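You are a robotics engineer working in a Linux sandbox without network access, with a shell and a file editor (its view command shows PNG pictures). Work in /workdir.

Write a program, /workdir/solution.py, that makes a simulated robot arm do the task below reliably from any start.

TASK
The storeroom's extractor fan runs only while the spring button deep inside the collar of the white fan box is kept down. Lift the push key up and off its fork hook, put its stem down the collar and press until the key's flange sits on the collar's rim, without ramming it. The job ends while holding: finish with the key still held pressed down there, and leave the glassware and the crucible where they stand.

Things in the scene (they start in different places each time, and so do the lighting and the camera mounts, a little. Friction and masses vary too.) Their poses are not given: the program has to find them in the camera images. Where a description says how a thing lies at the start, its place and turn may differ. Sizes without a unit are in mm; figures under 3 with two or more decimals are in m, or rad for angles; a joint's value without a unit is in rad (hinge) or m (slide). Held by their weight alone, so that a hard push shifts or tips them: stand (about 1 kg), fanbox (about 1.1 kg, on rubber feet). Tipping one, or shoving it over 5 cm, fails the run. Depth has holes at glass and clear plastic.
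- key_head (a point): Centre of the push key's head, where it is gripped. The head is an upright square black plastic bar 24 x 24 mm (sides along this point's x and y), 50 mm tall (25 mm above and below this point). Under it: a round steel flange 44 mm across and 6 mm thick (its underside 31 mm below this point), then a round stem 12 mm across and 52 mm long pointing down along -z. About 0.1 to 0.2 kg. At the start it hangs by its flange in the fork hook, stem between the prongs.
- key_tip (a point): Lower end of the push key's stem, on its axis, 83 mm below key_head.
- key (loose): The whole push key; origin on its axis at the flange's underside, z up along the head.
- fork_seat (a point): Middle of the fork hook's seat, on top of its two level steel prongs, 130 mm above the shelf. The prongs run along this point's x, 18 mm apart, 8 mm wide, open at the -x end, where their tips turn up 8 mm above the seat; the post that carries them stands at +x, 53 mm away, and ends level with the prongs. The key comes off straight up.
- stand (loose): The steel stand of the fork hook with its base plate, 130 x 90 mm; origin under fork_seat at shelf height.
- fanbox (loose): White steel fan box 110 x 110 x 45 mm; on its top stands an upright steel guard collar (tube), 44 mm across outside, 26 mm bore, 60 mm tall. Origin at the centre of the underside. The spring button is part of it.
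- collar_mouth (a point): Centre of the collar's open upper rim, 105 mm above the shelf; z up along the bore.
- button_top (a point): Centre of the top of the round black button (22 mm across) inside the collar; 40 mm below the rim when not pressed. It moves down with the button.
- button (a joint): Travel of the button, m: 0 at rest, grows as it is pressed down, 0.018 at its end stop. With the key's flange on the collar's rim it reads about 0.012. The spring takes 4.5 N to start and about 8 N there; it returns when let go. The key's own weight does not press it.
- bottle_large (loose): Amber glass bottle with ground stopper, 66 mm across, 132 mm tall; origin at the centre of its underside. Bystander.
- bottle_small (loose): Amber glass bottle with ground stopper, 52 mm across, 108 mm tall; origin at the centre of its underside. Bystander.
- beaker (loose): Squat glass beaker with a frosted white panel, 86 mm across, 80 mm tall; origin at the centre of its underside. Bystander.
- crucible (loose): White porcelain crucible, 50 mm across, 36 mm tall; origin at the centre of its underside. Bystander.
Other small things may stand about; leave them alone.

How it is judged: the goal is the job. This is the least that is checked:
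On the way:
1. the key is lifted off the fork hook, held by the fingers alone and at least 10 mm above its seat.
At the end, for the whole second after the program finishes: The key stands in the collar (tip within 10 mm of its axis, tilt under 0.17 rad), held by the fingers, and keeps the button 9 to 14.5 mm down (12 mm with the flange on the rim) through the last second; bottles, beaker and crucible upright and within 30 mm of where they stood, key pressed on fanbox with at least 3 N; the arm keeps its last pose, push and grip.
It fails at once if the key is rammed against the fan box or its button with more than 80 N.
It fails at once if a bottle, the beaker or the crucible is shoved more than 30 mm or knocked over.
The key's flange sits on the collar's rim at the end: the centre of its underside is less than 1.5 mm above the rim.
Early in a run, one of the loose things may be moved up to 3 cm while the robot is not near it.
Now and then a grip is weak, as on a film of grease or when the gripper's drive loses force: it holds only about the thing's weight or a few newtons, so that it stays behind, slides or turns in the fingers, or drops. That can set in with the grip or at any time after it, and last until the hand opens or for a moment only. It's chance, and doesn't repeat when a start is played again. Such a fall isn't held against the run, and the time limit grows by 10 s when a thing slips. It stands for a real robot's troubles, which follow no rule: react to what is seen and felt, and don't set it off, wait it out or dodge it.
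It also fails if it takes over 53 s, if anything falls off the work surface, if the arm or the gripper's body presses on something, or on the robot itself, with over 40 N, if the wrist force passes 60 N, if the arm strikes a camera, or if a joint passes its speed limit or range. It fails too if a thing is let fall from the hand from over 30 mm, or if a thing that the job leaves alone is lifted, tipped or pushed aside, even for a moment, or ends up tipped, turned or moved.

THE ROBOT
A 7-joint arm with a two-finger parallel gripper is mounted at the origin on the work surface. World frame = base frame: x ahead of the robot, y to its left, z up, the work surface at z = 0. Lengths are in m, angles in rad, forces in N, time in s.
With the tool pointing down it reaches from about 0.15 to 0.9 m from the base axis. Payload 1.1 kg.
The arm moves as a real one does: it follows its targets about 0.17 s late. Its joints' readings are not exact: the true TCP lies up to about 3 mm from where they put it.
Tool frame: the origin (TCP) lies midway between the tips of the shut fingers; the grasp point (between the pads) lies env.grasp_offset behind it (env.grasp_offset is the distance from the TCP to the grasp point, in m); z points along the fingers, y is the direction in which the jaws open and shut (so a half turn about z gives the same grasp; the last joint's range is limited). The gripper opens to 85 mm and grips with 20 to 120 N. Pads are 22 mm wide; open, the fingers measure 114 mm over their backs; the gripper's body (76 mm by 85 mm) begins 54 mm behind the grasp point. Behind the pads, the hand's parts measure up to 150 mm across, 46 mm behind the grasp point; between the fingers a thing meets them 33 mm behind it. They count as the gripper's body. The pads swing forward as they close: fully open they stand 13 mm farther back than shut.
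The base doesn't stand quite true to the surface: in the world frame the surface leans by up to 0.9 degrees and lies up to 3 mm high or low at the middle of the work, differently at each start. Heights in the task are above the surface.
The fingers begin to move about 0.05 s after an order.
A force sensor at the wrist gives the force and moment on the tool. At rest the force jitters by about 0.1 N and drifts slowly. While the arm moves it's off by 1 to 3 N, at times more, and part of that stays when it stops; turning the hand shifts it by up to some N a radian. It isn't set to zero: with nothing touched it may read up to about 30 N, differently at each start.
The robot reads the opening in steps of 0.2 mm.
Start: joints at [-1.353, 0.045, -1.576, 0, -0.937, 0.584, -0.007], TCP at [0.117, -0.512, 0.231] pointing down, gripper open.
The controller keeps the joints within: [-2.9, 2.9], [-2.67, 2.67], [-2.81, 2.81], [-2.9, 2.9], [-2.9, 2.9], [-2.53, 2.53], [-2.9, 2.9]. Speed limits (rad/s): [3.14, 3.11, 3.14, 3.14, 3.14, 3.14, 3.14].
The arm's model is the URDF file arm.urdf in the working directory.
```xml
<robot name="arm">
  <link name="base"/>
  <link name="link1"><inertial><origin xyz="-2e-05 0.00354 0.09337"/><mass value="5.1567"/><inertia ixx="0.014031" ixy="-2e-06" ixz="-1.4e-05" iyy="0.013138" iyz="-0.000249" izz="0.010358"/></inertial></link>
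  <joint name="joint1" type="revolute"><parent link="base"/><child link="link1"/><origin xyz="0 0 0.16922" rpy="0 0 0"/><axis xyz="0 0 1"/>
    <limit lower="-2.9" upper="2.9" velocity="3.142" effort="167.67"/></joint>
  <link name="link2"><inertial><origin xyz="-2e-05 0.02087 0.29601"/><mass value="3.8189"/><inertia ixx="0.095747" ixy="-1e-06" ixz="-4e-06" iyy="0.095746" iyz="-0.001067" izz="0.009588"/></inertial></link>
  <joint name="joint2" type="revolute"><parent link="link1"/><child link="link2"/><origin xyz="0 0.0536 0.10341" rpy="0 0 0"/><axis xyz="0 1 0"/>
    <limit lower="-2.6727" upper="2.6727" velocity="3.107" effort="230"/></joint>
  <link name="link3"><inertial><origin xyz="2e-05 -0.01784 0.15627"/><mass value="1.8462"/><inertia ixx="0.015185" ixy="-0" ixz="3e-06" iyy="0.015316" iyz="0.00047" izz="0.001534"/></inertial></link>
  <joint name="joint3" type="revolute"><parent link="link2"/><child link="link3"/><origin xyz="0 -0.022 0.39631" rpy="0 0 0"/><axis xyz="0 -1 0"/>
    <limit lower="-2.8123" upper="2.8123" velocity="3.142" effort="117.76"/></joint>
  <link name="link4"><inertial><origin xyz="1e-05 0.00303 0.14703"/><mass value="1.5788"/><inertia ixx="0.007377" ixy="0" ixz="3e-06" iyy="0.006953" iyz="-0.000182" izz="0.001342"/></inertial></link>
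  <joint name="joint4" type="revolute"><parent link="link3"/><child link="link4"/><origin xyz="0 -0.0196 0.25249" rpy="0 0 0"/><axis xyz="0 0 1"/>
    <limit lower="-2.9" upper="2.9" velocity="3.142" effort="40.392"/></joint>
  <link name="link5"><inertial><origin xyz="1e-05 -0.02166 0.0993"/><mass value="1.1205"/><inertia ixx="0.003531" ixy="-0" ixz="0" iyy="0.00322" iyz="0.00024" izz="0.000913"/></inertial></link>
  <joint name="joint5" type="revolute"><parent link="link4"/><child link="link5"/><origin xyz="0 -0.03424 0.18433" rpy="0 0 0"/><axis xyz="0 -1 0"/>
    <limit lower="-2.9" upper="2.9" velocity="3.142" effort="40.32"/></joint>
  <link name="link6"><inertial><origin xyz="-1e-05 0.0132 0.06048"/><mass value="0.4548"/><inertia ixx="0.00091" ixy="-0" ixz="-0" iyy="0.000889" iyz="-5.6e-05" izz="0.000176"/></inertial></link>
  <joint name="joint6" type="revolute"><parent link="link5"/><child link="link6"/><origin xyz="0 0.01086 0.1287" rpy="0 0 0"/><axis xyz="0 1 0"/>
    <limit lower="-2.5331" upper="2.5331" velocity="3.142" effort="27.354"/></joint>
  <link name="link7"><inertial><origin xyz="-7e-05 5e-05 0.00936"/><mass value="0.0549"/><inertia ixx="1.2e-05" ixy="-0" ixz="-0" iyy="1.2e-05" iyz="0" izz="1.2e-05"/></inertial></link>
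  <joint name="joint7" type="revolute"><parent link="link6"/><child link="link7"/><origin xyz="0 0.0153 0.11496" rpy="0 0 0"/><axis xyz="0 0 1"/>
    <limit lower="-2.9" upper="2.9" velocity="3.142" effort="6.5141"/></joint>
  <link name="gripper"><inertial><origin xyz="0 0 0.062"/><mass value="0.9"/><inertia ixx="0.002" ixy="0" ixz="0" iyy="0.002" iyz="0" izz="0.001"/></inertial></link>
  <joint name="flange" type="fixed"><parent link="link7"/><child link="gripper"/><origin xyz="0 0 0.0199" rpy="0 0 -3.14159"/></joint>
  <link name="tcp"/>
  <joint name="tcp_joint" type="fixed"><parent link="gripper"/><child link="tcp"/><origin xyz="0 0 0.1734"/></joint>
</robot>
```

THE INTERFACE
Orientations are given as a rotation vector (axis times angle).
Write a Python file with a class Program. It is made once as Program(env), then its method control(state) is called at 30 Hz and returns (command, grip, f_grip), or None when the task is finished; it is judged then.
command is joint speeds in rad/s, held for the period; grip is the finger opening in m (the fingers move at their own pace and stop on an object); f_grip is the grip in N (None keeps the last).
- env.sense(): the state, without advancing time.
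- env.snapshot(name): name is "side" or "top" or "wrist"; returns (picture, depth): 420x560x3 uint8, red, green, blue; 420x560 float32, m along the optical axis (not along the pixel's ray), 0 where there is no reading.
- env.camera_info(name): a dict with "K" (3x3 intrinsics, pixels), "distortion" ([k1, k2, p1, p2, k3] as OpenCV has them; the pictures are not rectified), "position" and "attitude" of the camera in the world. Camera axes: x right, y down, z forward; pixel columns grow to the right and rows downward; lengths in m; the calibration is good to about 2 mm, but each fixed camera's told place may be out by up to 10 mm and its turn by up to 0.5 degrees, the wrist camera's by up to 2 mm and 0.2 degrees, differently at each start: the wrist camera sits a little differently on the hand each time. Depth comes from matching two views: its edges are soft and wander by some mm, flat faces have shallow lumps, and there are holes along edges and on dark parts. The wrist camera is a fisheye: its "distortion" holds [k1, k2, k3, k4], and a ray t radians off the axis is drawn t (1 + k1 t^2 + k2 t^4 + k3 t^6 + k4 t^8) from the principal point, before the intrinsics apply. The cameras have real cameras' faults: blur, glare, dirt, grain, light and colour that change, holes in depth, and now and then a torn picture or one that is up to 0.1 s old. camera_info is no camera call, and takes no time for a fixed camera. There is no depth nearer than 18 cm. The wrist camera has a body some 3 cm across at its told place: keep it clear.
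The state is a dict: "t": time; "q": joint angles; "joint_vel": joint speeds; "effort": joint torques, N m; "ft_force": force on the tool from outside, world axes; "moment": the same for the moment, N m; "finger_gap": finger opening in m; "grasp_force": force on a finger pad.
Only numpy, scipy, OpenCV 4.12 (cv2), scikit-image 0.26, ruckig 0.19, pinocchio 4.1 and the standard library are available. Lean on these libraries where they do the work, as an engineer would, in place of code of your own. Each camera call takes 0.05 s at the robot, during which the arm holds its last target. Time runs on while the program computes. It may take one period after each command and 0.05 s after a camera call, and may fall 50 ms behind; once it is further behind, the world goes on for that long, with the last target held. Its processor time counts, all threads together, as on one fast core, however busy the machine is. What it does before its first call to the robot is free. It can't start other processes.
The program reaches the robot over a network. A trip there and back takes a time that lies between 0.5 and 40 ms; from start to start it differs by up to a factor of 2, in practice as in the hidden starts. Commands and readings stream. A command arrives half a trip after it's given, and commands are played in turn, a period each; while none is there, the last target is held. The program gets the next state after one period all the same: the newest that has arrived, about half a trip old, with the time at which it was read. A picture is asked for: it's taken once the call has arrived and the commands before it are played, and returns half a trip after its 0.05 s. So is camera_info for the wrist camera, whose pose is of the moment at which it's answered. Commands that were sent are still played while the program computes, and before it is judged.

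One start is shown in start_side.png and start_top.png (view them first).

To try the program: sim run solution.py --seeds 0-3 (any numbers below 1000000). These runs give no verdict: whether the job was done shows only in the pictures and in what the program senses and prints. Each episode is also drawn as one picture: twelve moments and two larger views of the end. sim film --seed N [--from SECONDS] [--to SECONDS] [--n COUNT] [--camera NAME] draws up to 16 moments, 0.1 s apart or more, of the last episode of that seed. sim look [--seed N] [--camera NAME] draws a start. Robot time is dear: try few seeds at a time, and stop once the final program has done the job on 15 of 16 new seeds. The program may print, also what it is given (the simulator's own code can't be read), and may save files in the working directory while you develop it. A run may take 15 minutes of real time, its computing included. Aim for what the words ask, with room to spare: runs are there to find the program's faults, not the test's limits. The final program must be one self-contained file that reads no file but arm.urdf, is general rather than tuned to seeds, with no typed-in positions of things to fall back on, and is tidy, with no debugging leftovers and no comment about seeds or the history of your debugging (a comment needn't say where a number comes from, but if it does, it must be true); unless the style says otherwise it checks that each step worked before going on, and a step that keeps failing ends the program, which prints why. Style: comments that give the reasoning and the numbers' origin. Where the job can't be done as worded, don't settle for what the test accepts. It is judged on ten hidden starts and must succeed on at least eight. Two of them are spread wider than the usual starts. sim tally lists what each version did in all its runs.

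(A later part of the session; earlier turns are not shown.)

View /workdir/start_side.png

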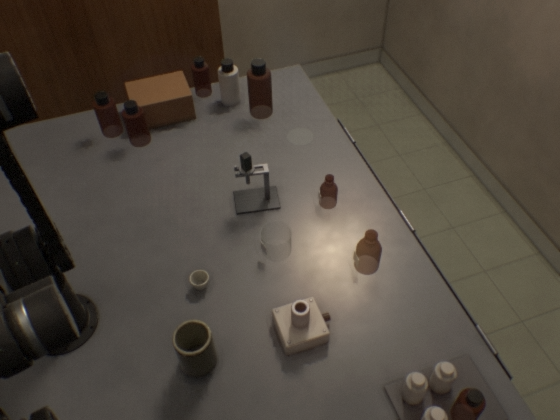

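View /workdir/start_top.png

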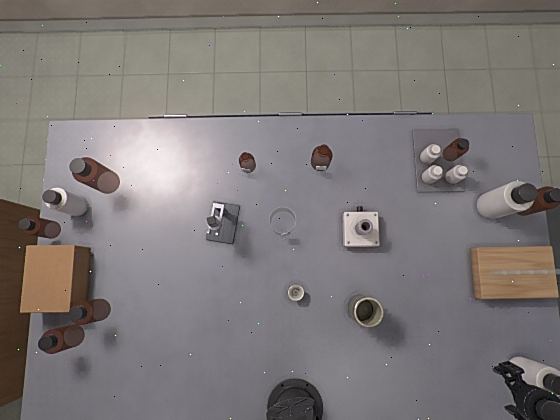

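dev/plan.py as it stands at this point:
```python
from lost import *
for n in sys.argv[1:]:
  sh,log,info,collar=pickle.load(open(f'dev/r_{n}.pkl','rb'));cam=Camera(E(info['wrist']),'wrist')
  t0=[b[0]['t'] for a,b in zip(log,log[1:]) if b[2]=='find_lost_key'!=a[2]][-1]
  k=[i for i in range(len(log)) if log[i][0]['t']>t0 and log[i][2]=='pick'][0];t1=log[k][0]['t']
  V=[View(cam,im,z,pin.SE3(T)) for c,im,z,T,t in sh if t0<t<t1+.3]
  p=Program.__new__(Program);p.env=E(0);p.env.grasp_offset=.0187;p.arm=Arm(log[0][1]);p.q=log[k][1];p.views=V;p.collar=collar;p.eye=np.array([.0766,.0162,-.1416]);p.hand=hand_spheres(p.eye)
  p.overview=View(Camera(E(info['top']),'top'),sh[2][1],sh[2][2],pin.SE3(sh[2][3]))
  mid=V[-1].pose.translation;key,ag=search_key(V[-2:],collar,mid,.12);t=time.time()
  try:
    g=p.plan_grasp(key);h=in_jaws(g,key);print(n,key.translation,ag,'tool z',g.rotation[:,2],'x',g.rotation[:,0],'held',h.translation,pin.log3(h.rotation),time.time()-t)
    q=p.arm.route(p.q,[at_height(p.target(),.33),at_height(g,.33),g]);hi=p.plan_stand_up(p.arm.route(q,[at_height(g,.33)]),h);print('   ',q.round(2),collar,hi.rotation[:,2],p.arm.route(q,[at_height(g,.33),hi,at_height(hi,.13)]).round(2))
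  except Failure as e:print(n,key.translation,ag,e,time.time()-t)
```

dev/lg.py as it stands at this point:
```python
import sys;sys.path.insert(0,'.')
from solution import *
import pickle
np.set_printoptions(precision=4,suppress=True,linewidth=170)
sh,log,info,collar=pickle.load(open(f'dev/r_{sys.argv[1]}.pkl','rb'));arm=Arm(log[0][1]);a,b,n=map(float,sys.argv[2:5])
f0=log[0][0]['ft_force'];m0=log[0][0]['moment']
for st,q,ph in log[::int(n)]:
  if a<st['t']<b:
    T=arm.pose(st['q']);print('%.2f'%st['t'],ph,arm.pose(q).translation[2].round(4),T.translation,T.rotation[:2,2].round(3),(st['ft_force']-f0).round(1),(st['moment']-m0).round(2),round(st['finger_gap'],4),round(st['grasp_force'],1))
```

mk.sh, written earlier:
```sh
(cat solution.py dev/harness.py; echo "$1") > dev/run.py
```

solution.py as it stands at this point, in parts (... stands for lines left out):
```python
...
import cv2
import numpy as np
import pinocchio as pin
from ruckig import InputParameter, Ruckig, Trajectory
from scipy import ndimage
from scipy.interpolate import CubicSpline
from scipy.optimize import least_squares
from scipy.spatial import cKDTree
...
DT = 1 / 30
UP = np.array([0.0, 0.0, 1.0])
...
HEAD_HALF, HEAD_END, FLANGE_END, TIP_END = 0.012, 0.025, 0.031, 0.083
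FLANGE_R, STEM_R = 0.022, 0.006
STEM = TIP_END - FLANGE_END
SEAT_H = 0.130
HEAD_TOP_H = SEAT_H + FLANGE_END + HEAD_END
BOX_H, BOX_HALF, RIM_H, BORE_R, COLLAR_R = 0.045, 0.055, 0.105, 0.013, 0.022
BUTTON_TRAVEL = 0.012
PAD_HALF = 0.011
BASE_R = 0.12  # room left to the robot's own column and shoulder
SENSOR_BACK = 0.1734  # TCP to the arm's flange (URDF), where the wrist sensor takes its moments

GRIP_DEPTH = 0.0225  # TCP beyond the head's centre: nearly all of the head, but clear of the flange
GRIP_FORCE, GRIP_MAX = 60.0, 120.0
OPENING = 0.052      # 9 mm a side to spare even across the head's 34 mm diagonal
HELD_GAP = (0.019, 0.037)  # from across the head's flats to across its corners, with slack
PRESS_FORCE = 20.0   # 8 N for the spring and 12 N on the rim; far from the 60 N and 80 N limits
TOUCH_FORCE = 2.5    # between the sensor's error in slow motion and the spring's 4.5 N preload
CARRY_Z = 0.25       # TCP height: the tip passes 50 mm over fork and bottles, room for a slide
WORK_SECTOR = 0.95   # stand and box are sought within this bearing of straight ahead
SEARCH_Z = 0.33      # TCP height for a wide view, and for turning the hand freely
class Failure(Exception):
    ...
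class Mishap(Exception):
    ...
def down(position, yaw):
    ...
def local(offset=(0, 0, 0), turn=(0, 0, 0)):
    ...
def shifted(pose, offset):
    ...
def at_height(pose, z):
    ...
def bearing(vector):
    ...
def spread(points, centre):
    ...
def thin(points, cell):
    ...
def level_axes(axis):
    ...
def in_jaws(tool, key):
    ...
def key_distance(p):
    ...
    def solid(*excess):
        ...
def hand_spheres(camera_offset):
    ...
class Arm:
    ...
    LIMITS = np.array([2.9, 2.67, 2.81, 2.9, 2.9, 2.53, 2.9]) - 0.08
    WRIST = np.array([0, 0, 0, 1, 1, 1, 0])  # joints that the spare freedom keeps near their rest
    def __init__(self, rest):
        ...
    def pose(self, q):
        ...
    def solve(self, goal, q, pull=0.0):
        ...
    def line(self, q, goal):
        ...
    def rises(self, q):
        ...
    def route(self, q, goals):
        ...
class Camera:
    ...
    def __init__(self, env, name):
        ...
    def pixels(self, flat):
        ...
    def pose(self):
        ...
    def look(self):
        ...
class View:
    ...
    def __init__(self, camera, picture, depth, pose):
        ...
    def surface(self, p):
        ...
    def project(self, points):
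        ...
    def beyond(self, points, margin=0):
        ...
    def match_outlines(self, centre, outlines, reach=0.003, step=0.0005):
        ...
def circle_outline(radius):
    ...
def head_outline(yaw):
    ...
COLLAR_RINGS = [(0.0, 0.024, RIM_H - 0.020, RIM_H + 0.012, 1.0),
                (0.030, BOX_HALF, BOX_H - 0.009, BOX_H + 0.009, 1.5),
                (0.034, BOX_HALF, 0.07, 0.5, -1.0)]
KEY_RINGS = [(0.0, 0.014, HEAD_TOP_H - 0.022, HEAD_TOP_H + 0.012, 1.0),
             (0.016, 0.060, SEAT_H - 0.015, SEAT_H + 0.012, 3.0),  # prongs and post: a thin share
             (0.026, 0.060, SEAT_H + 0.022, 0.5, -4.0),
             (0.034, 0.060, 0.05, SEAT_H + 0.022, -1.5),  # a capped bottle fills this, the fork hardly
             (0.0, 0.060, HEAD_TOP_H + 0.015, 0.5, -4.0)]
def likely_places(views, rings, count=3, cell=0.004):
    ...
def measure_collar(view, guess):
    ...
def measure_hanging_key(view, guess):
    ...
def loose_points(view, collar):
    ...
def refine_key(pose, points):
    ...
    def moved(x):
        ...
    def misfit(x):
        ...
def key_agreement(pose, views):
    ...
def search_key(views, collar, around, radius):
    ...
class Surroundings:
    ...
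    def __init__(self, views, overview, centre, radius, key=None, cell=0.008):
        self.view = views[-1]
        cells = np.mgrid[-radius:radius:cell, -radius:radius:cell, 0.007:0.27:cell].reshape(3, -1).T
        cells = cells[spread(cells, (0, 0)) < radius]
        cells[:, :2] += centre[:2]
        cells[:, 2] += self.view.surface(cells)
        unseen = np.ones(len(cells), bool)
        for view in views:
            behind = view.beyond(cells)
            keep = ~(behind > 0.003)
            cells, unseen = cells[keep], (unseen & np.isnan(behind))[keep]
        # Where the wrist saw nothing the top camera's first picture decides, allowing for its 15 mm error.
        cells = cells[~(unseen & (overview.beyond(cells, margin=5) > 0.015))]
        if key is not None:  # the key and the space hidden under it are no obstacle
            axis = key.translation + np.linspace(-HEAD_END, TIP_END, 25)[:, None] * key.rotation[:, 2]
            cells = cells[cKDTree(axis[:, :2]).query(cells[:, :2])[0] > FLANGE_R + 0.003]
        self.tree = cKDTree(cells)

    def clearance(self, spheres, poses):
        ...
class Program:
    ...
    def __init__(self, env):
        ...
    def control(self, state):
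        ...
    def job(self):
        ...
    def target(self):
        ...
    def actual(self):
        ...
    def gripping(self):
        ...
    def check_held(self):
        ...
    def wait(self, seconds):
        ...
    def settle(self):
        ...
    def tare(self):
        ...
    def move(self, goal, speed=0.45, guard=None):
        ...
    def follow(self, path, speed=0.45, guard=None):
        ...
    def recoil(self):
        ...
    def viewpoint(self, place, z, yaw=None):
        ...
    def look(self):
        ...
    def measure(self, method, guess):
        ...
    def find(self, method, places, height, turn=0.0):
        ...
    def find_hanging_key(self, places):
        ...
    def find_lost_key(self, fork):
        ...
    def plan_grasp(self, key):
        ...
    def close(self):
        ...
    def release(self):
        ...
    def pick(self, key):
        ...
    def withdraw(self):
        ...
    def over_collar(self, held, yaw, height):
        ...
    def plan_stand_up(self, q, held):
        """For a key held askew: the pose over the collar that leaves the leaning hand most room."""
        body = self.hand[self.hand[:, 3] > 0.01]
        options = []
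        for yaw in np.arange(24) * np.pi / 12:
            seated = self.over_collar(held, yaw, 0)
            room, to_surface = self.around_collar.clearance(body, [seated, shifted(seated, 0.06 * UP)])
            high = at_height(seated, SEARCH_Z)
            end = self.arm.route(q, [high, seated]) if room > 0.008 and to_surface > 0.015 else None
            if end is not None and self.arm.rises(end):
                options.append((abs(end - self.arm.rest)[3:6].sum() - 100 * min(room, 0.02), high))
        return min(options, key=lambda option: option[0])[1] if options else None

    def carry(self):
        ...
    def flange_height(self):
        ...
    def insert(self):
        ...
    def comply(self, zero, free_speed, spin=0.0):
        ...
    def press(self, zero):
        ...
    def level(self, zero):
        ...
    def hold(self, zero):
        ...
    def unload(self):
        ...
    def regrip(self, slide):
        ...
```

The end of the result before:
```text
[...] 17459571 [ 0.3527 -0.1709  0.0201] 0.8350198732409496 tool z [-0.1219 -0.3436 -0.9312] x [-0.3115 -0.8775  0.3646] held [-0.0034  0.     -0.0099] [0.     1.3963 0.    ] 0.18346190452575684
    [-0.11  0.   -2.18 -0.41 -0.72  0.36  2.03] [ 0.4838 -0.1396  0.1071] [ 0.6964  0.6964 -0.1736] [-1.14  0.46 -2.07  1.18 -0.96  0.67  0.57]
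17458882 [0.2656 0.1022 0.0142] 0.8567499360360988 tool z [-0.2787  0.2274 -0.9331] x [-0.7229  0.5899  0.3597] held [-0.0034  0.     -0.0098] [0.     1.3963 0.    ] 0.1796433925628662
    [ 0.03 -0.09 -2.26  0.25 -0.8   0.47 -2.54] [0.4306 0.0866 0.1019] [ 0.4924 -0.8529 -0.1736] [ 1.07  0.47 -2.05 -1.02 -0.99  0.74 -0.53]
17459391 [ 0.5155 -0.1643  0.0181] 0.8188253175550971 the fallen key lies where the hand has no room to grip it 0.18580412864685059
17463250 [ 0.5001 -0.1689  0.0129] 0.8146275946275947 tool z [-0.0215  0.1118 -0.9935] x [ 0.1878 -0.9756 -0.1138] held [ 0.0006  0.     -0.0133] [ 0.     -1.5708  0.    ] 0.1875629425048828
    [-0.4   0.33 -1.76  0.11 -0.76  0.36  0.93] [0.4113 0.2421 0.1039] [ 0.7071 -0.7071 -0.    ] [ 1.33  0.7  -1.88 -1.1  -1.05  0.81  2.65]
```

```bash
cd /workdir; cat >> dev/plan.py <<'E'
  S=Surroundings(V,p.overview,key.translation,.3,key);ly=pin.SE3(level_axes(key.rotation[:,2]),key.translation)
  for pitch in range(50,101,10):
    pose=ly*local(turn=[0,-np.radians(pitch),0])*local(.0187*UP);c=pose.act(np.array([-PAD_HALF,0,0]));pose=shifted(pose,max(0,.004+V[-1].surface(c)-c[2])*UP);o=[]
    for g in(pose,pose*local(turn=np.pi*UP)):
      ah=g*local([0,0,-.06]);path=[g*local([0,0,-b]) for b in(.02,.04)]+[shifted(x,r*UP) for x in(ah,g) for r in(0,.03,.06,.09)]
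      cl=[S.clearance(h[None],path)[0] for h in p.hand];k=np.argmin(cl)
      q=p.arm.route(p.q,[at_height(p.target(),.33),at_height(ah,.33),ah,g,at_height(g,.33)])
      o+=[round(cl[k]*1e3),p.hand[k,:3].round(3),q is not None,q is not None and p.plan_stand_up(q,in_jaws(g,key)) is not None]
    print('      ',pitch,*o)
  row=[]
  for Z,c0 in((S,key.translation),(p.around_collar,collar)):
    M=np.zeros((100,100));c=Z.tree.data;ij=((c[:,:2]-c0[:2]+.403)/.008).astype(int);np.maximum.at(M,(99-ij[:,0],99-ij[:,1]),c[:,2]);row.append(cv2.resize(cv2.applyColorMap(np.clip(M/.27*255,0,255).astype('u1'),cv2.COLORMAP_TURBO),None,fx=4,fy=4,interpolation=0))
  globals().setdefault('R',[]).append(np.vstack(row))
cv2.imwrite('dev/a.png',np.hstack(R))
E
python3 dev/plan.py 17555365 17542306 17542322 17542933
```

View /workdir/dev/a.png

```text
17555365 [0.2909 0.0026 0.0202] 0.7882683759424347 tool z [ 0.1594  0.0577 -0.9855] x [0.9267 0.3355 0.1695] held [-0.0013  0.     -0.011 ] [0.     1.5708 0.    ] 0.1831340789794922
    [-0.1  -0.56 -2.55  0.09 -0.69  0.31 -0.49] [ 0.4839 -0.1391  0.1073] [-0.9659  0.2588 -0.    ] [-0.27  1.3  -0.55 -0.04 -1.3   1.56 -0.04]
       50 -83 [ 0.    0.   -0.31] False False -83 [ 0.    0.   -0.31] False False
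       60 -71 [ 0.    0.   -0.31] False False -71 [ 0.    0.   -0.31] False False
       70 -41 [ 0.    0.   -0.31] False False -41 [ 0.    0.   -0.31] False False
       80 3 [ 0.    0.   -0.31] True True 3 [ 0.    0.   -0.31] True True
       90 53 [ 0.005 -0.033 -0.008] True True 34 [ 0.077  0.016 -0.142] True True
       100 55 [ 0.005 -0.033 -0.016] True True 55 [-0.005  0.033 -0.016] True True
17542306 [0.2394 0.0548 0.0151] 0.7976983946905667 tool z [-0.3371  0.1106 -0.9349] x [ 0.8884 -0.2914 -0.3548] held [ 0.0031  0.     -0.0105] [ 0.     -1.3963  0.    ] 0.16961908340454102
    [ 0.02 -0.11 -2.28  0.12 -0.82  0.5   0.29] [0.4305 0.0866 0.1019] [ 0.4924 -0.8529 -0.1736] [ 1.07  0.47 -2.05 -1.02 -0.98  0.75  2.61]
       50 -59 [ 0.    0.   -0.31] False False -59 [ 0.    0.   -0.31] True True
       60 -42 [ 0.    0.   -0.31] False False -42 [ 0.    0.   -0.31] True True
       70 9 [ 0.    0.   -0.31] False False 9 [ 0.    0.   -0.31] True True
       80 56 [ 0.    -0.055 -0.068] False False 56 [ 0.     0.055 -0.068] True True
       90 61 [ 0.    -0.055 -0.068] True True 61 [ 0.     0.055 -0.068] True True
       100 52 [ 0.077  0.016 -0.142] True False 66 [ 0.     0.055 -0.068] True True
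17542322 [ 0.5152 -0.1657  0.0187] 0.8585276512105781 the fallen key lies where the hand has no room to grip it 0.15285849571228027
       50 -56 [ 0.    0.   -0.26] True True -56 [ 0.    0.   -0.26] True True
       60 -29 [ 0.    0.   -0.21] True False -29 [ 0.    0.   -0.21] True True
       70 -8 [ 0.    0.   -0.12] True False -8 [ 0.    0.   -0.12] True False
       80 -2 [ 0.     0.055 -0.09 ] True False -11 [ 0.077  0.016 -0.142] True False
       90 6 [ 0.     0.055 -0.09 ] True False -4 [ 0.077  0.016 -0.142] True False
       100 13 [ 0.     0.055 -0.068] True False 11 [ 0.077  0.016 -0.142] True False
17542933 [ 0.5092 -0.1683  0.0113] 0.8001232419892708 the fallen key lies where the hand has no room to grip it 0.12886357307434082
       50 -35 [ 0.    0.   -0.12] True True -35 [ 0.    0.   -0.12] True True
       60 -37 [ 0.    0.   -0.16] True True -37 [ 0.    0.   -0.16] True True
       70 -50 [ 0.    0.   -0.21] True True -50 [ 0.    0.   -0.21] True True
       80 -54 [ 0.    0.   -0.21] True True -54 [ 0.    0.   -0.21] True True
       90 -44 [ 0.    0.   -0.26] True True -44 [ 0.    0.   -0.26] True True
       100 -17 [ 0.    0.   -0.26] True False -17 [ 0.    0.   -0.26] True True
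```

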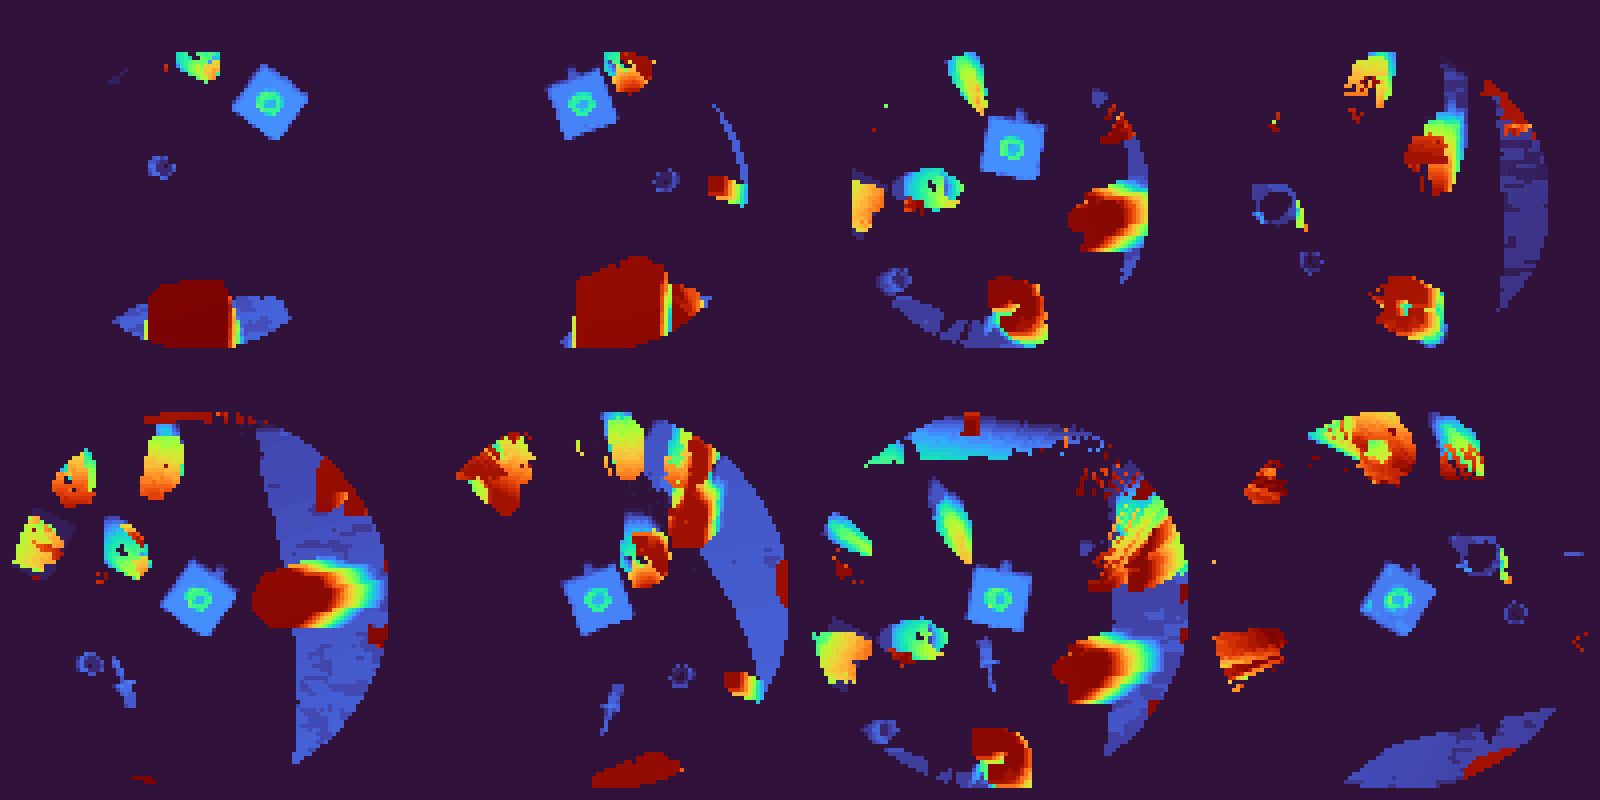

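```bash
cd /workdir; python3 - <<'E'
s=open('solution.py').read()
a=s.index("        unseen = np.ones(len(cells)");b=s.index("        if key is not None:  # the key and")
s=s[:a]+'''        behind = np.zeros((0, len(cells)))
        for view in views:
            behind = np.vstack([behind, view.beyond(cells)])
            keep = ~(behind[-1] > 0.003)
            cells, behind = cells[keep], behind[:, keep]
        # Where the wrist saw nothing the top camera's first picture decides, allowing for its 15 mm error.
        from_top = overview.beyond(cells, margin=5)
        keep = ~(np.isnan(behind).all(0) & (from_top > 0.015))
        # Above all glassware only what was really seen counts, not mere shadows.
        keep &= (cells[:, 2] < GLASS_H) | (abs(np.vstack([behind, from_top])) < 0.02).any(0)
        # Depth passes through much of the beaker's thin wall: build it up from what is left of it.
        glass = cells[keep & np.isnan(from_top) & (cells[:, 2] < BEAKER_H)]
        cells = np.vstack([cells[keep]] + [glass * [1, 1, 0] + z * UP for z in np.arange(BEAKER_H, 0, -0.015)])
'''+s[b:]
s=s.replace("PAD_HALF = 0.011\n","BEAKER_H, GLASS_H = 0.085, 0.15  # the beaker and the large bottle, with some to spare\nPAD_HALF = 0.011\n")
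open('solution.py','w').write(s)
E
python3 dev/plan.py 17555365 17542306 17542322 17542933
```

View /workdir/dev/a.png

```text
17555365 [0.2909 0.0026 0.0202] 0.7882683759424347 tool z [ 0.1594  0.0577 -0.9855] x [0.9267 0.3355 0.1695] held [-0.0013  0.     -0.011 ] [0.     1.5708 0.    ] 0.21471261978149414
    [-0.1  -0.56 -2.55  0.09 -0.69  0.31 -0.49] [ 0.4839 -0.1391  0.1073] [-0.9659  0.2588 -0.    ] [-0.27  1.3  -0.55 -0.04 -1.3   1.56 -0.04]
       50 -83 [ 0.    0.   -0.31] False False -83 [ 0.    0.   -0.31] False False
       60 -71 [ 0.    0.   -0.31] False False -71 [ 0.    0.   -0.31] False False
       70 -41 [ 0.    0.   -0.31] False False -41 [ 0.    0.   -0.31] False False
       80 3 [ 0.    0.   -0.31] True True 3 [ 0.    0.   -0.31] True True
       90 53 [ 0.005 -0.033 -0.008] True True 41 [ 0.077  0.016 -0.142] True True
       100 55 [ 0.005 -0.033 -0.016] True True 55 [-0.005  0.033 -0.016] True False
17542306 [0.2394 0.0548 0.0151] 0.7976983946905667 tool z [-0.6206  0.2036 -0.7572] x [ 0.7195 -0.236  -0.6532] held [ 0.0058  0.     -0.012 ] [ 0.     -1.0472  0.    ] 0.18689274787902832
    [-0.06  0.24 -2.04  0.17 -0.91  0.64  0.19] [0.4305 0.0866 0.1019] [ 0.2241 -0.8365 -0.5   ] [ 0.89  0.33 -1.89 -0.78 -0.98  0.69  2.44]
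       50 -8 [ 0.    0.   -0.21] False False -8 [ 0.    0.   -0.21] True True
       60 32 [ 0.     0.055 -0.09 ] False False 23 [ 0.077  0.016 -0.142] True True
       70 47 [ 0.     0.055 -0.068] False False 41 [ 0.077  0.016 -0.142] True True
       80 56 [ 0.    -0.055 -0.068] False False 56 [ 0.     0.055 -0.068] True True
       90 61 [ 0.    -0.055 -0.068] True True 61 [ 0.     0.055 -0.068] True True
       100 52 [ 0.077  0.016 -0.142] True False 66 [ 0.     0.055 -0.068] True False
17542322 [ 0.5152 -0.1657  0.0187] 0.8585276512105781 the fallen key lies where the hand has no room to grip it 0.20351648330688477
       50 -29 [ 0.    0.   -0.21] True True -29 [ 0.    0.   -0.21] True True
       60 -22 [ 0.    0.   -0.12] True True -22 [ 0.    0.   -0.12] True True
       70 -8 [ 0.    0.   -0.12] True True -8 [ 0.    0.   -0.12] True True
       80 -2 [ 0.     0.055 -0.09 ] True False -11 [ 0.077  0.016 -0.142] True True
       90 6 [ 0.     0.055 -0.09 ] True False -4 [ 0.077  0.016 -0.142] True True
       100 19 [ 0.     0.055 -0.068] True False 11 [ 0.077  0.016 -0.142] True False
17542933 [ 0.5092 -0.1683  0.0113] 0.8001232419892708 tool z [-0.0025  0.0258 -0.9997] x [ 0.0975 -0.9949 -0.0259] held [ 0.0002  0.     -0.0125] [ 0.     -1.7453  0.    ] 0.2079787254333496
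Traceback (most recent call last):
  File "/workdir/dev/plan.py", line 12, in <module>
    q=p.arm.route(p.q,[at_height(p.target(),.33),at_height(g,.33),g]);hi=p.plan_stand_up(p.arm.route(q,[at_height(g,.33)]),h);print('   ',q.round(2),collar,hi.rotation[:,2],p.arm.route(q,[at_height(g,.33),hi,at_height(hi,.13)]).round(2))
                                                                                                                                                                             ^^^^^^^^^^^^^^^^^^^^^^^^^^^^^^^^^^^^^^^^^^^^^^^^^^^^^^^^^^^^
AttributeError: 'NoneType' object has no attribute 'round'
```

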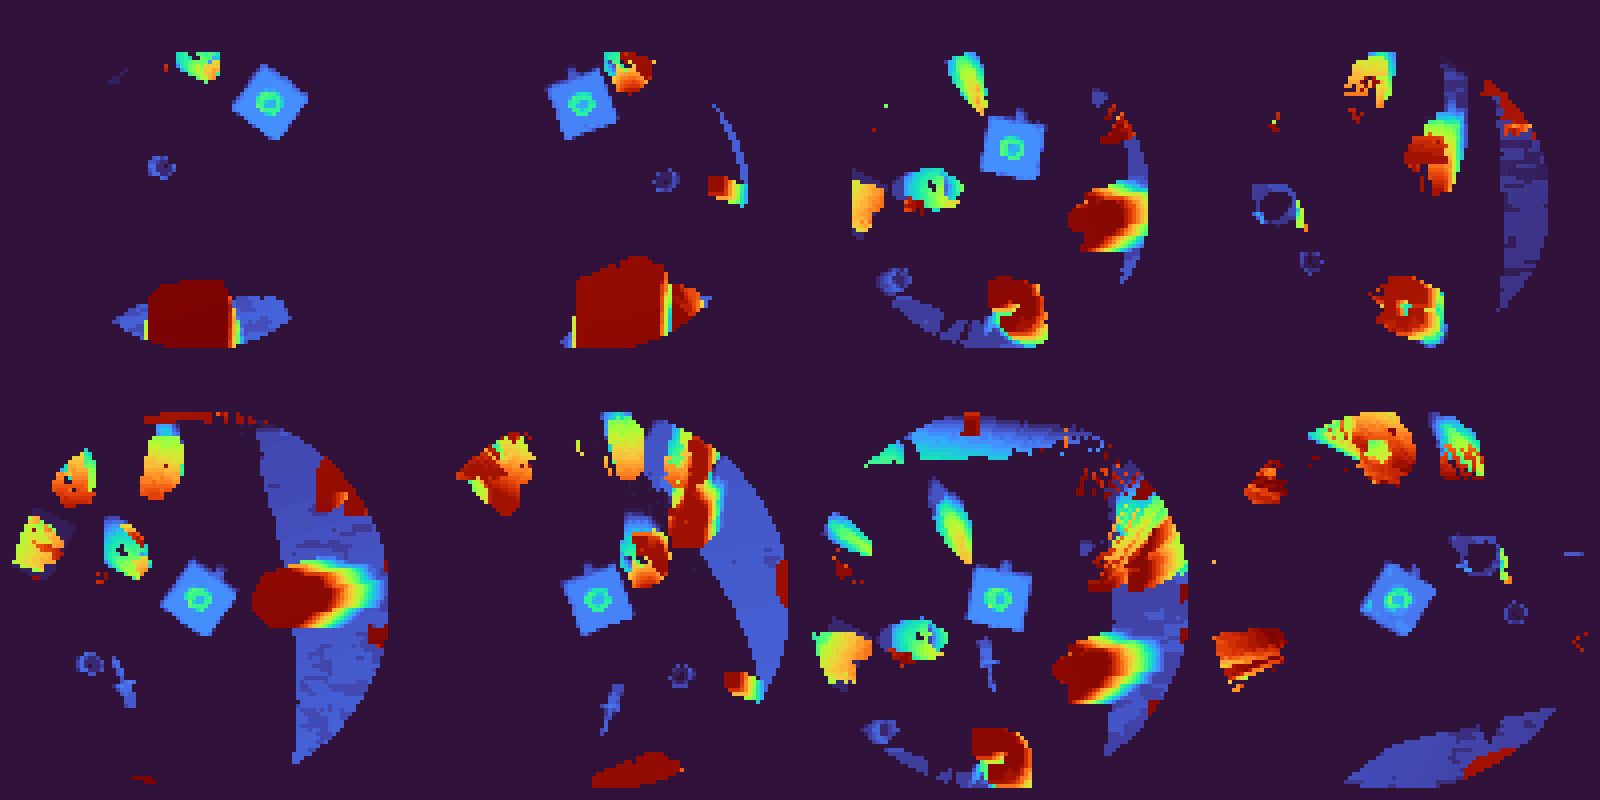

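```bash
cd /workdir; python3 - <<'E'
s=open('solution.py').read()
s=s.replace("""            if end is not None and self.arm.rises(end):
""","""            if end is not None and self.arm.rises(end) and (abs(end) < Arm.LIMITS - 0.15).all():
""")
open('solution.py','w').write(s)
E
sh dev/mk.sh "INJECT=lambda s:s.phase=='carry' and s.state['t']>s.t0+.55"; sim run dev/run.py --seeds 21,22,25,26
```

```text
seed 21: ran (44.51 s, 1.02 s of it while the program computed)
  peaks (forces smoothed over 0.04 s; joint_speed as a share of its limit): {'wrist_N': 18.06, 'joint_speed': 0.43}
  printed:
    6.3 pick (array([0.5782, 0.1863, 0.1596]), array([ 0.,  0., -1.]))
    11.4 carry 
    inject 11.9
    13.2 s: the key slipped out of the fingers
    13.2 withdraw 
    15.3 find_lost_key 
    21.2 pick (array([ 0.3909, -0.0762,  0.019 ]), array([0.06, 0.98, 0.18]))
    30.9 carry 
    35.0 insert 
    36.4 press 
    42.4 hold 
    43.2 s: key seated and held, pressing with 18.8 N; spring felt over 11.7 mm, flange +2.4 mm from the rim as seen
    /workdir/dev/r_17749187.pkl
seed 22: ran (24.84 s, 1.11 s of it while the program computed)
  peaks (forces smoothed over 0.04 s; joint_speed as a share of its limit): {'wrist_N': 5.74, 'joint_speed': 0.44}
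  printed:
    6.8 pick (array([ 0.6114, -0.0946,  0.1573]), array([ 0.,  0., -1.]))
    11.8 carry 
    inject 12.4
    13.8 s: the key slipped out of the fingers
    13.8 withdraw 
    15.9 find_lost_key 
    22.8 pick (array([ 0.2323, -0.0146,  0.0156]), array([ 0.77, -0.61,  0.18]))
    Giving up: the fallen key lies where the hand has no room to grip it
    /workdir/dev/r_17738048.pkl
seed 25: ran (48.13 s, 1.01 s of it while the program computed)
  peaks (forces smoothed over 0.04 s; joint_speed as a share of its limit): {'wrist_N': 19.27, 'joint_speed': 0.42}
  printed:
    6.2 pick (array([0.5   , 0.0538, 0.159 ]), array([ 0.,  0., -1.]))
    11.3 carry 
    inject 11.9
    13.1 s: the key slipped out of the fingers
    13.1 withdraw 
    15.2 find_lost_key 
    21.3 pick (array([ 0.3599, -0.2168,  0.0171]), array([-0.19, -0.97,  0.18]))
    31.0 carry 
    32.9 insert 
    34.4 press 
    40.0 hold 
    40.8 s: weak grip or key slid (+8.5 mm), gripping afresh
    40.8 regrip 
    43.8 press 
    46.0 hold 
    46.8 s: key seated and held, pressing with 19.0 N; spring felt over 11.9 mm, flange +1.0 mm from the rim as seen
    /workdir/dev/r_17754729.pkl
seed 26: ran (23.8 s, 1.36 s of it while the program computed)
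  peaks (forces smoothed over 0.04 s; joint_speed as a share of its limit): {'wrist_N': 5.9, 'joint_speed': 0.35}
  printed:
    6.4 pick (array([0.5685, 0.2666, 0.1563]), array([ 0.,  0., -1.]))
    11.4 carry 
    inject 12.0
    13.6 s: the key slipped out of the fingers
    13.6 withdraw 
    15.6 find_lost_key 
    21.9 pick (array([ 0.4556, -0.0687,  0.0141]), array([-0.38, -0.9 ,  0.18]))
    Giving up: the fallen key lies where the hand has no room to grip it
    /workdir/dev/r_17738968.pkl
seed 21 drawn, picture: /workdir/pics/film_35_21.png
seed 22 drawn, picture: /workdir/pics/film_35_22.png
seed 25 drawn, picture: /workdir/pics/film_35_25.png
seed 26 drawn, picture: /workdir/pics/film_35_26.png
4 run
```

View /workdir/pics/film_35_25.png

```bash
cd /workdir; python3 dev/plan.py 17738048 17738968; python3 dev/lg.py 17754729 27 31 4; python3 dev/lg.py 17754729 37.5 41 6
```

View /workdir/dev/a.png

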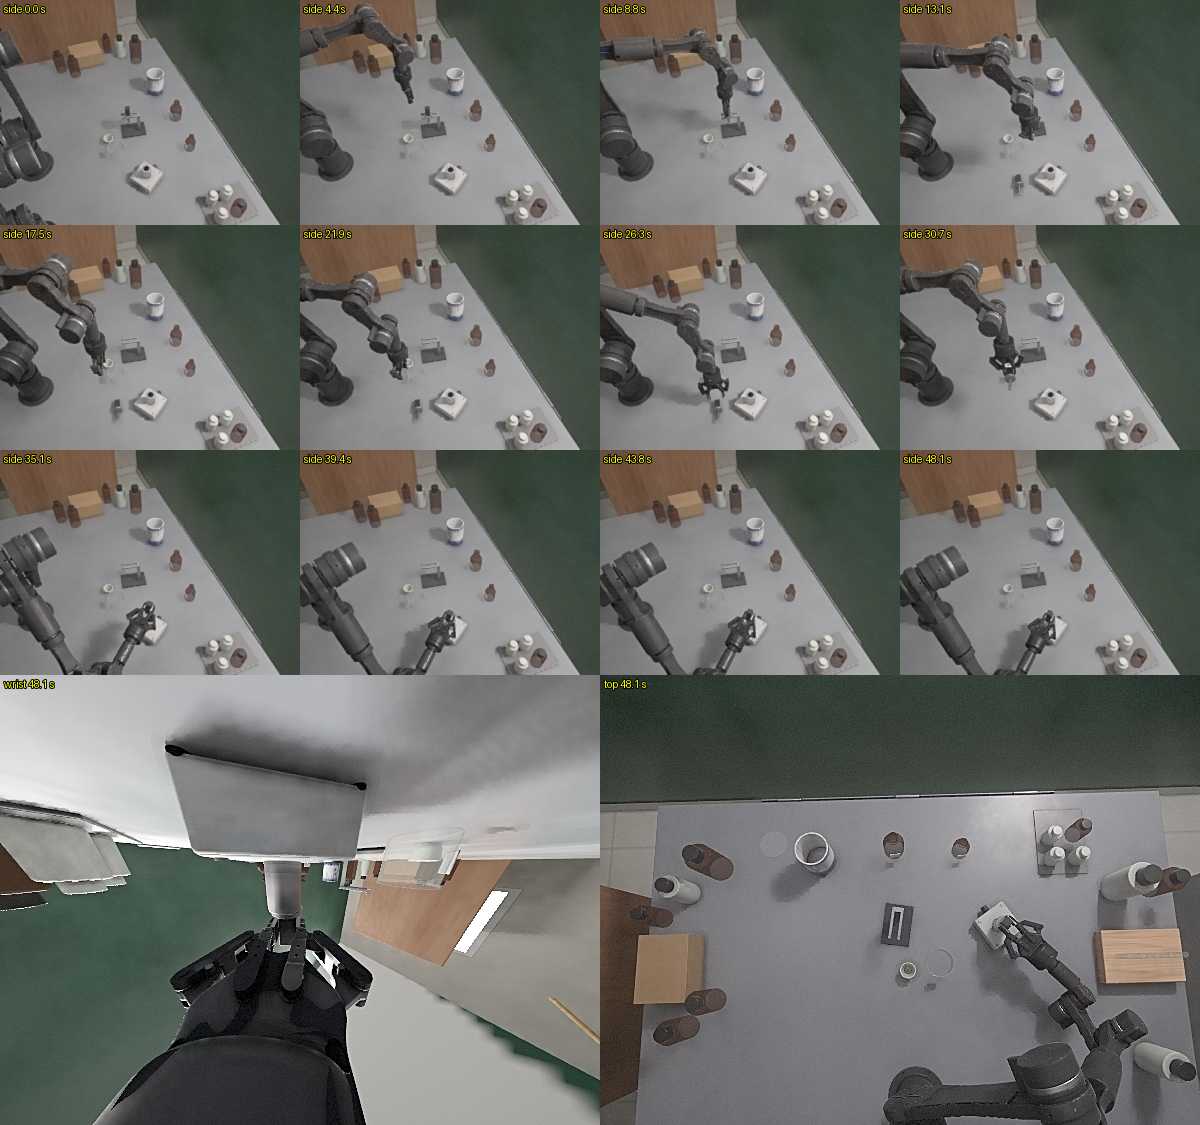

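```text
17738048 [ 0.2323 -0.0146  0.0156] 0.8 the fallen key lies where the hand has no room to grip it 0.18938517570495605
       50 -48 [ 0.    0.   -0.21] False False -48 [ 0.    0.   -0.21] False False
       60 -48 [ 0.    0.   -0.31] False False -48 [ 0.    0.   -0.31] False False
       70 -47 [ 0.    0.   -0.31] False False -47 [ 0.    0.   -0.31] False False
       80 -31 [ 0.    0.   -0.31] False False -31 [ 0.    0.   -0.31] False False
       90 3 [ 0.    0.   -0.31] True True 3 [ 0.    0.   -0.31] True False
       100 19 [ 0.005  0.033 -0.016] True False 19 [-0.005 -0.033 -0.016] True False
17738968 [ 0.4556 -0.0687  0.0141] 0.7917067757634098 the fallen key lies where the hand has no room to grip it 0.16562223434448242
       50 -7 [ 0.    -0.055 -0.09 ] True True -7 [ 0.     0.055 -0.09 ] True True
       60 -4 [ 0.005 -0.033 -0.024] True True -4 [-0.005  0.033 -0.024] True True
       70 -4 [-0.005 -0.033 -0.008] True True -4 [ 0.005  0.033 -0.008] True True
       80 -6 [ 0.005 -0.033 -0.008] True True -6 [-0.005  0.033 -0.008] True True
       90 -6 [ 0.005 -0.033 -0.008] True True -6 [-0.005  0.033 -0.008] True True
       100 -4 [ 0.005 -0.033 -0.008] True False -4 [-0.005  0.033 -0.008] True True
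27.11 pick 0.0314 [ 0.3611 -0.2144  0.0401] [-0.033 -0.179] [ 0.3 -0.2  0.3] [ 0.12 -0.03 -0.02] 0.052 0.0
27.24 pick 0.0262 [ 0.3609 -0.2153  0.0348] [-0.033 -0.179] [-0.6  0.1  0.1] [ 0.12 -0.03 -0.01] 0.052 0.0
27.38 pick 0.0209 [ 0.3608 -0.2163  0.0296] [-0.033 -0.179] [ 0.1 -0.2  0.3] [ 0.12 -0.04 -0.02] 0.052 0.0
27.51 pick 0.0157 [ 0.3606 -0.2172  0.0244] [-0.033 -0.179] [-0.4 -0.2 -0.2] [ 0.12 -0.04 -0.02] 0.052 0.0
27.64 pick 0.0104 [ 0.3604 -0.2182  0.0191] [-0.033 -0.179] [-0.5  0.6 -0. ] [ 0.12 -0.03 -0.01] 0.052 0.0
27.77 pick 0.0061 [ 0.3602 -0.2191  0.0139] [-0.033 -0.179] [-0.3 -0.4  0.1] [ 0.12 -0.03 -0.02] 0.052 0.0
27.91 pick 0.0059 [ 0.3599 -0.22    0.0089] [-0.033 -0.179] [ 0.  -0.1  0.3] [ 0.12 -0.04 -0.01] 0.052 0.0
28.04 pick 0.0059 [ 0.3597 -0.2203  0.0068] [-0.034 -0.178] [-0.2  0.2  0.2] [ 0.12 -0.02 -0.02] 0.052 0.0
28.18 pick 0.0059 [ 0.36   -0.2205  0.0066] [-0.033 -0.179] [-0.4  0.2  0.1] [ 0.11 -0.03 -0.02] 0.052 0.0
28.31 pick 0.0059 [ 0.3601 -0.2205  0.0066] [-0.033 -0.179] [-0.5  0.3  0.1] [ 0.12 -0.04 -0.02] 0.0387 0.0
28.44 pick 0.0059 [ 0.3603 -0.2206  0.0067] [-0.032 -0.179] [-0.2  0.8  6.9] [0.04 0.04 0.01] 0.0229 60.4
28.57 pick 0.0059 [ 0.3603 -0.2206  0.0067] [-0.032 -0.179] [-0.1  0.9  5.7] [ 0.09 -0.03 -0.  ] 0.0229 60.4
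28.71 pick 0.0104 [ 0.3603 -0.2206  0.0067] [-0.032 -0.179] [0.  1.  5.6] [ 0.09 -0.03  0.01] 0.0229 60.4
28.84 pick 0.023 [ 0.3603 -0.2206  0.0068] [-0.032 -0.179] [-0.1  0.1 -0.3] [ 0.15 -0.07 -0.01] 0.0229 59.8
28.98 pick 0.0363 [ 0.3561 -0.2201  0.0127] [-0.041 -0.179] [-0.7 -0.  -1.9] [ 0.2   0.02 -0.04] 0.0229 59.6
29.11 pick 0.0497 [ 0.3582 -0.2204  0.0274] [-0.036 -0.179] [ 0.5  0.8 -1.7] [ 0.19 -0.05 -0.01] 0.0229 59.6
29.24 pick 0.0629 [ 0.3598 -0.2208  0.0424] [-0.033 -0.18 ] [ 0.1  0.7 -1.3] [ 0.19 -0.05 -0.02] 0.0229 59.6
29.38 pick 0.0705 [ 0.3599 -0.2208  0.0561] [-0.033 -0.18 ] [ 0.   0.3 -1.2] [ 0.18 -0.04 -0.02] 0.0229 59.6
29.51 pick 0.0709 [ 0.3605 -0.2209  0.0671] [-0.031 -0.18 ] [-0.5  0.  -0.7] [ 0.18 -0.04 -0.02] 0.0229 59.6
29.64 pick 0.0755 [ 0.3603 -0.2207  0.0709] [-0.032 -0.179] [-0.1 -0.2 -1.2] [ 0.17 -0.06 -0.01] 0.0229 59.6
29.77 pick 0.0954 [ 0.359  -0.2202  0.0728] [-0.035 -0.178] [-0.1 -0.4 -1.5] [ 0.2  -0.04 -0.02] 0.0229 59.6
29.91 pick 0.1272 [ 0.3584 -0.2199  0.0846] [-0.037 -0.177] [-0.3 -0.2 -2.7] [ 0.21 -0.04 -0.02] 0.0229 59.6
30.04 pick 0.1605 [ 0.3595 -0.2205  0.111 ] [-0.035 -0.178] [-1.1 -0.2 -3.1] [ 0.19 -0.04 -0.02] 0.0229 59.6
30.18 pick 0.1938 [ 0.3605 -0.2211  0.1439] [-0.031 -0.18 ] [ 0.5 -0.5 -1.6] [ 0.18 -0.04 -0.01] 0.0229 59.6
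30.31 pick 0.2272 [ 0.3605 -0.2213  0.1772] [-0.031 -0.18 ] [-0.4 -0.2 -0.9] [ 0.19 -0.04 -0.01] 0.0229 59.6
30.44 pick 0.2605 [ 0.3602 -0.2214  0.2105] [-0.031 -0.18 ] [-0.3 -0.6 -1. ] [ 0.2  -0.03 -0.01] 0.0229 59.6
30.57 pick 0.2936 [ 0.3598 -0.2215  0.2438] [-0.031 -0.18 ] [-0.   0.9 -0.5] [ 0.19 -0.04 -0.02] 0.0229 59.6
30.71 pick 0.3195 [ 0.3595 -0.2218  0.2771] [-0.031 -0.18 ] [ 0.6  0.6 -0.8] [ 0.18 -0.03 -0.02] 0.0229 59.6
30.84 pick 0.3294 [ 0.3597 -0.2218  0.3073] [-0.029 -0.18 ] [ 0.3 -0.5 -0.3] [ 0.18 -0.04 -0.02] 0.0229 59.6
30.98 carry 0.33 [ 0.36   -0.2215  0.3256] [-0.028 -0.18 ] [-0.3 -0.7 -0.2] [ 0.17 -0.04 -0.01] 0.0229 59.6
37.64 press 0.1596 [ 0.516  -0.2583  0.1641] [0.707 0.707] [ 0.2  0.5 -1. ] [-0.77  0.63  0.07] 0.0229 59.7
37.84 press 0.1556 [ 0.516  -0.2583  0.16  ] [0.707 0.707] [-0.3  0.3 -1. ] [-0.78  0.62  0.07] 0.0229 59.7
38.04 press 0.1516 [ 0.516  -0.2584  0.1561] [0.707 0.707] [-0.2  0.1 -1.4] [-0.78  0.62  0.07] 0.0229 59.7
38.24 press 0.1485 [ 0.5158 -0.2581  0.1533] [0.706 0.708] [-0.3 -0.7  3.4] [-0.25  0.06  0.02] 0.0229 59.7
38.44 press 0.1471 [ 0.5159 -0.2582  0.1505] [0.706 0.708] [-0.6 -0.7  4.6] [-0.16  0.03  0.12] 0.0229 59.8
38.64 press 0.1458 [ 0.5159 -0.2582  0.1486] [0.706 0.708] [-0.8 -0.8  4.8] [-0.08 -0.08  0.08] 0.0229 59.8
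38.84 press 0.1445 [ 0.5159 -0.2581  0.147 ] [0.706 0.708] [-0.9 -0.4  5.2] [-0.01 -0.16  0.04] 0.0229 59.8
39.04 press 0.1433 [ 0.5159 -0.2581  0.1457] [0.706 0.708] [-0.4 -0.8  5.4] [ 0.03 -0.2   0.03] 0.0229 59.8
39.24 press 0.1421 [ 0.5159 -0.2581  0.1445] [0.706 0.708] [-0.7 -0.5  6. ] [ 0.08 -0.23  0.05] 0.0229 59.8
39.44 press 0.1409 [ 0.5159 -0.2581  0.1434] [0.706 0.708] [-0.6 -0.4  6.4] [ 0.11 -0.26  0.08] 0.0229 59.8
39.64 press 0.1398 [ 0.5159 -0.2581  0.1423] [0.706 0.708] [-0.9 -0.2  6.6] [ 0.16 -0.28  0.1 ] 0.0229 59.8
39.84 press 0.1388 [ 0.5159 -0.2581  0.1416] [0.706 0.708] [-2.3 -0.2 11.3] [ 0.78 -0.87  0.31] 0.0229 59.9
40.04 hold 0.1383 [ 0.5158 -0.2581  0.1415] [0.706 0.709] [-1.7 -0.2 13.9] [ 1.06 -1.22  0.22] 0.0229 59.9
40.24 hold 0.1379 [ 0.5157 -0.2582  0.1415] [0.705 0.709] [-1.3  0.  15.5] [ 1.24 -1.46  0.16] 0.0229 59.8
40.44 hold 0.1376 [ 0.5157 -0.2581  0.1415] [0.705 0.709] [-1.6 -0.4 16.4] [ 1.36 -1.58  0.14] 0.0229 59.9
40.64 hold 0.1374 [ 0.5157 -0.2581  0.1415] [0.705 0.709] [-1.3 -0.5 17.3] [ 1.47 -1.66  0.11] 0.0229 59.9
40.84 regrip 0.1374 [ 0.5157 -0.2581  0.1415] [0.705 0.71 ] [-1.2 -0.6 17.8] [ 1.53 -1.74  0.09] 0.0229 59.8
```

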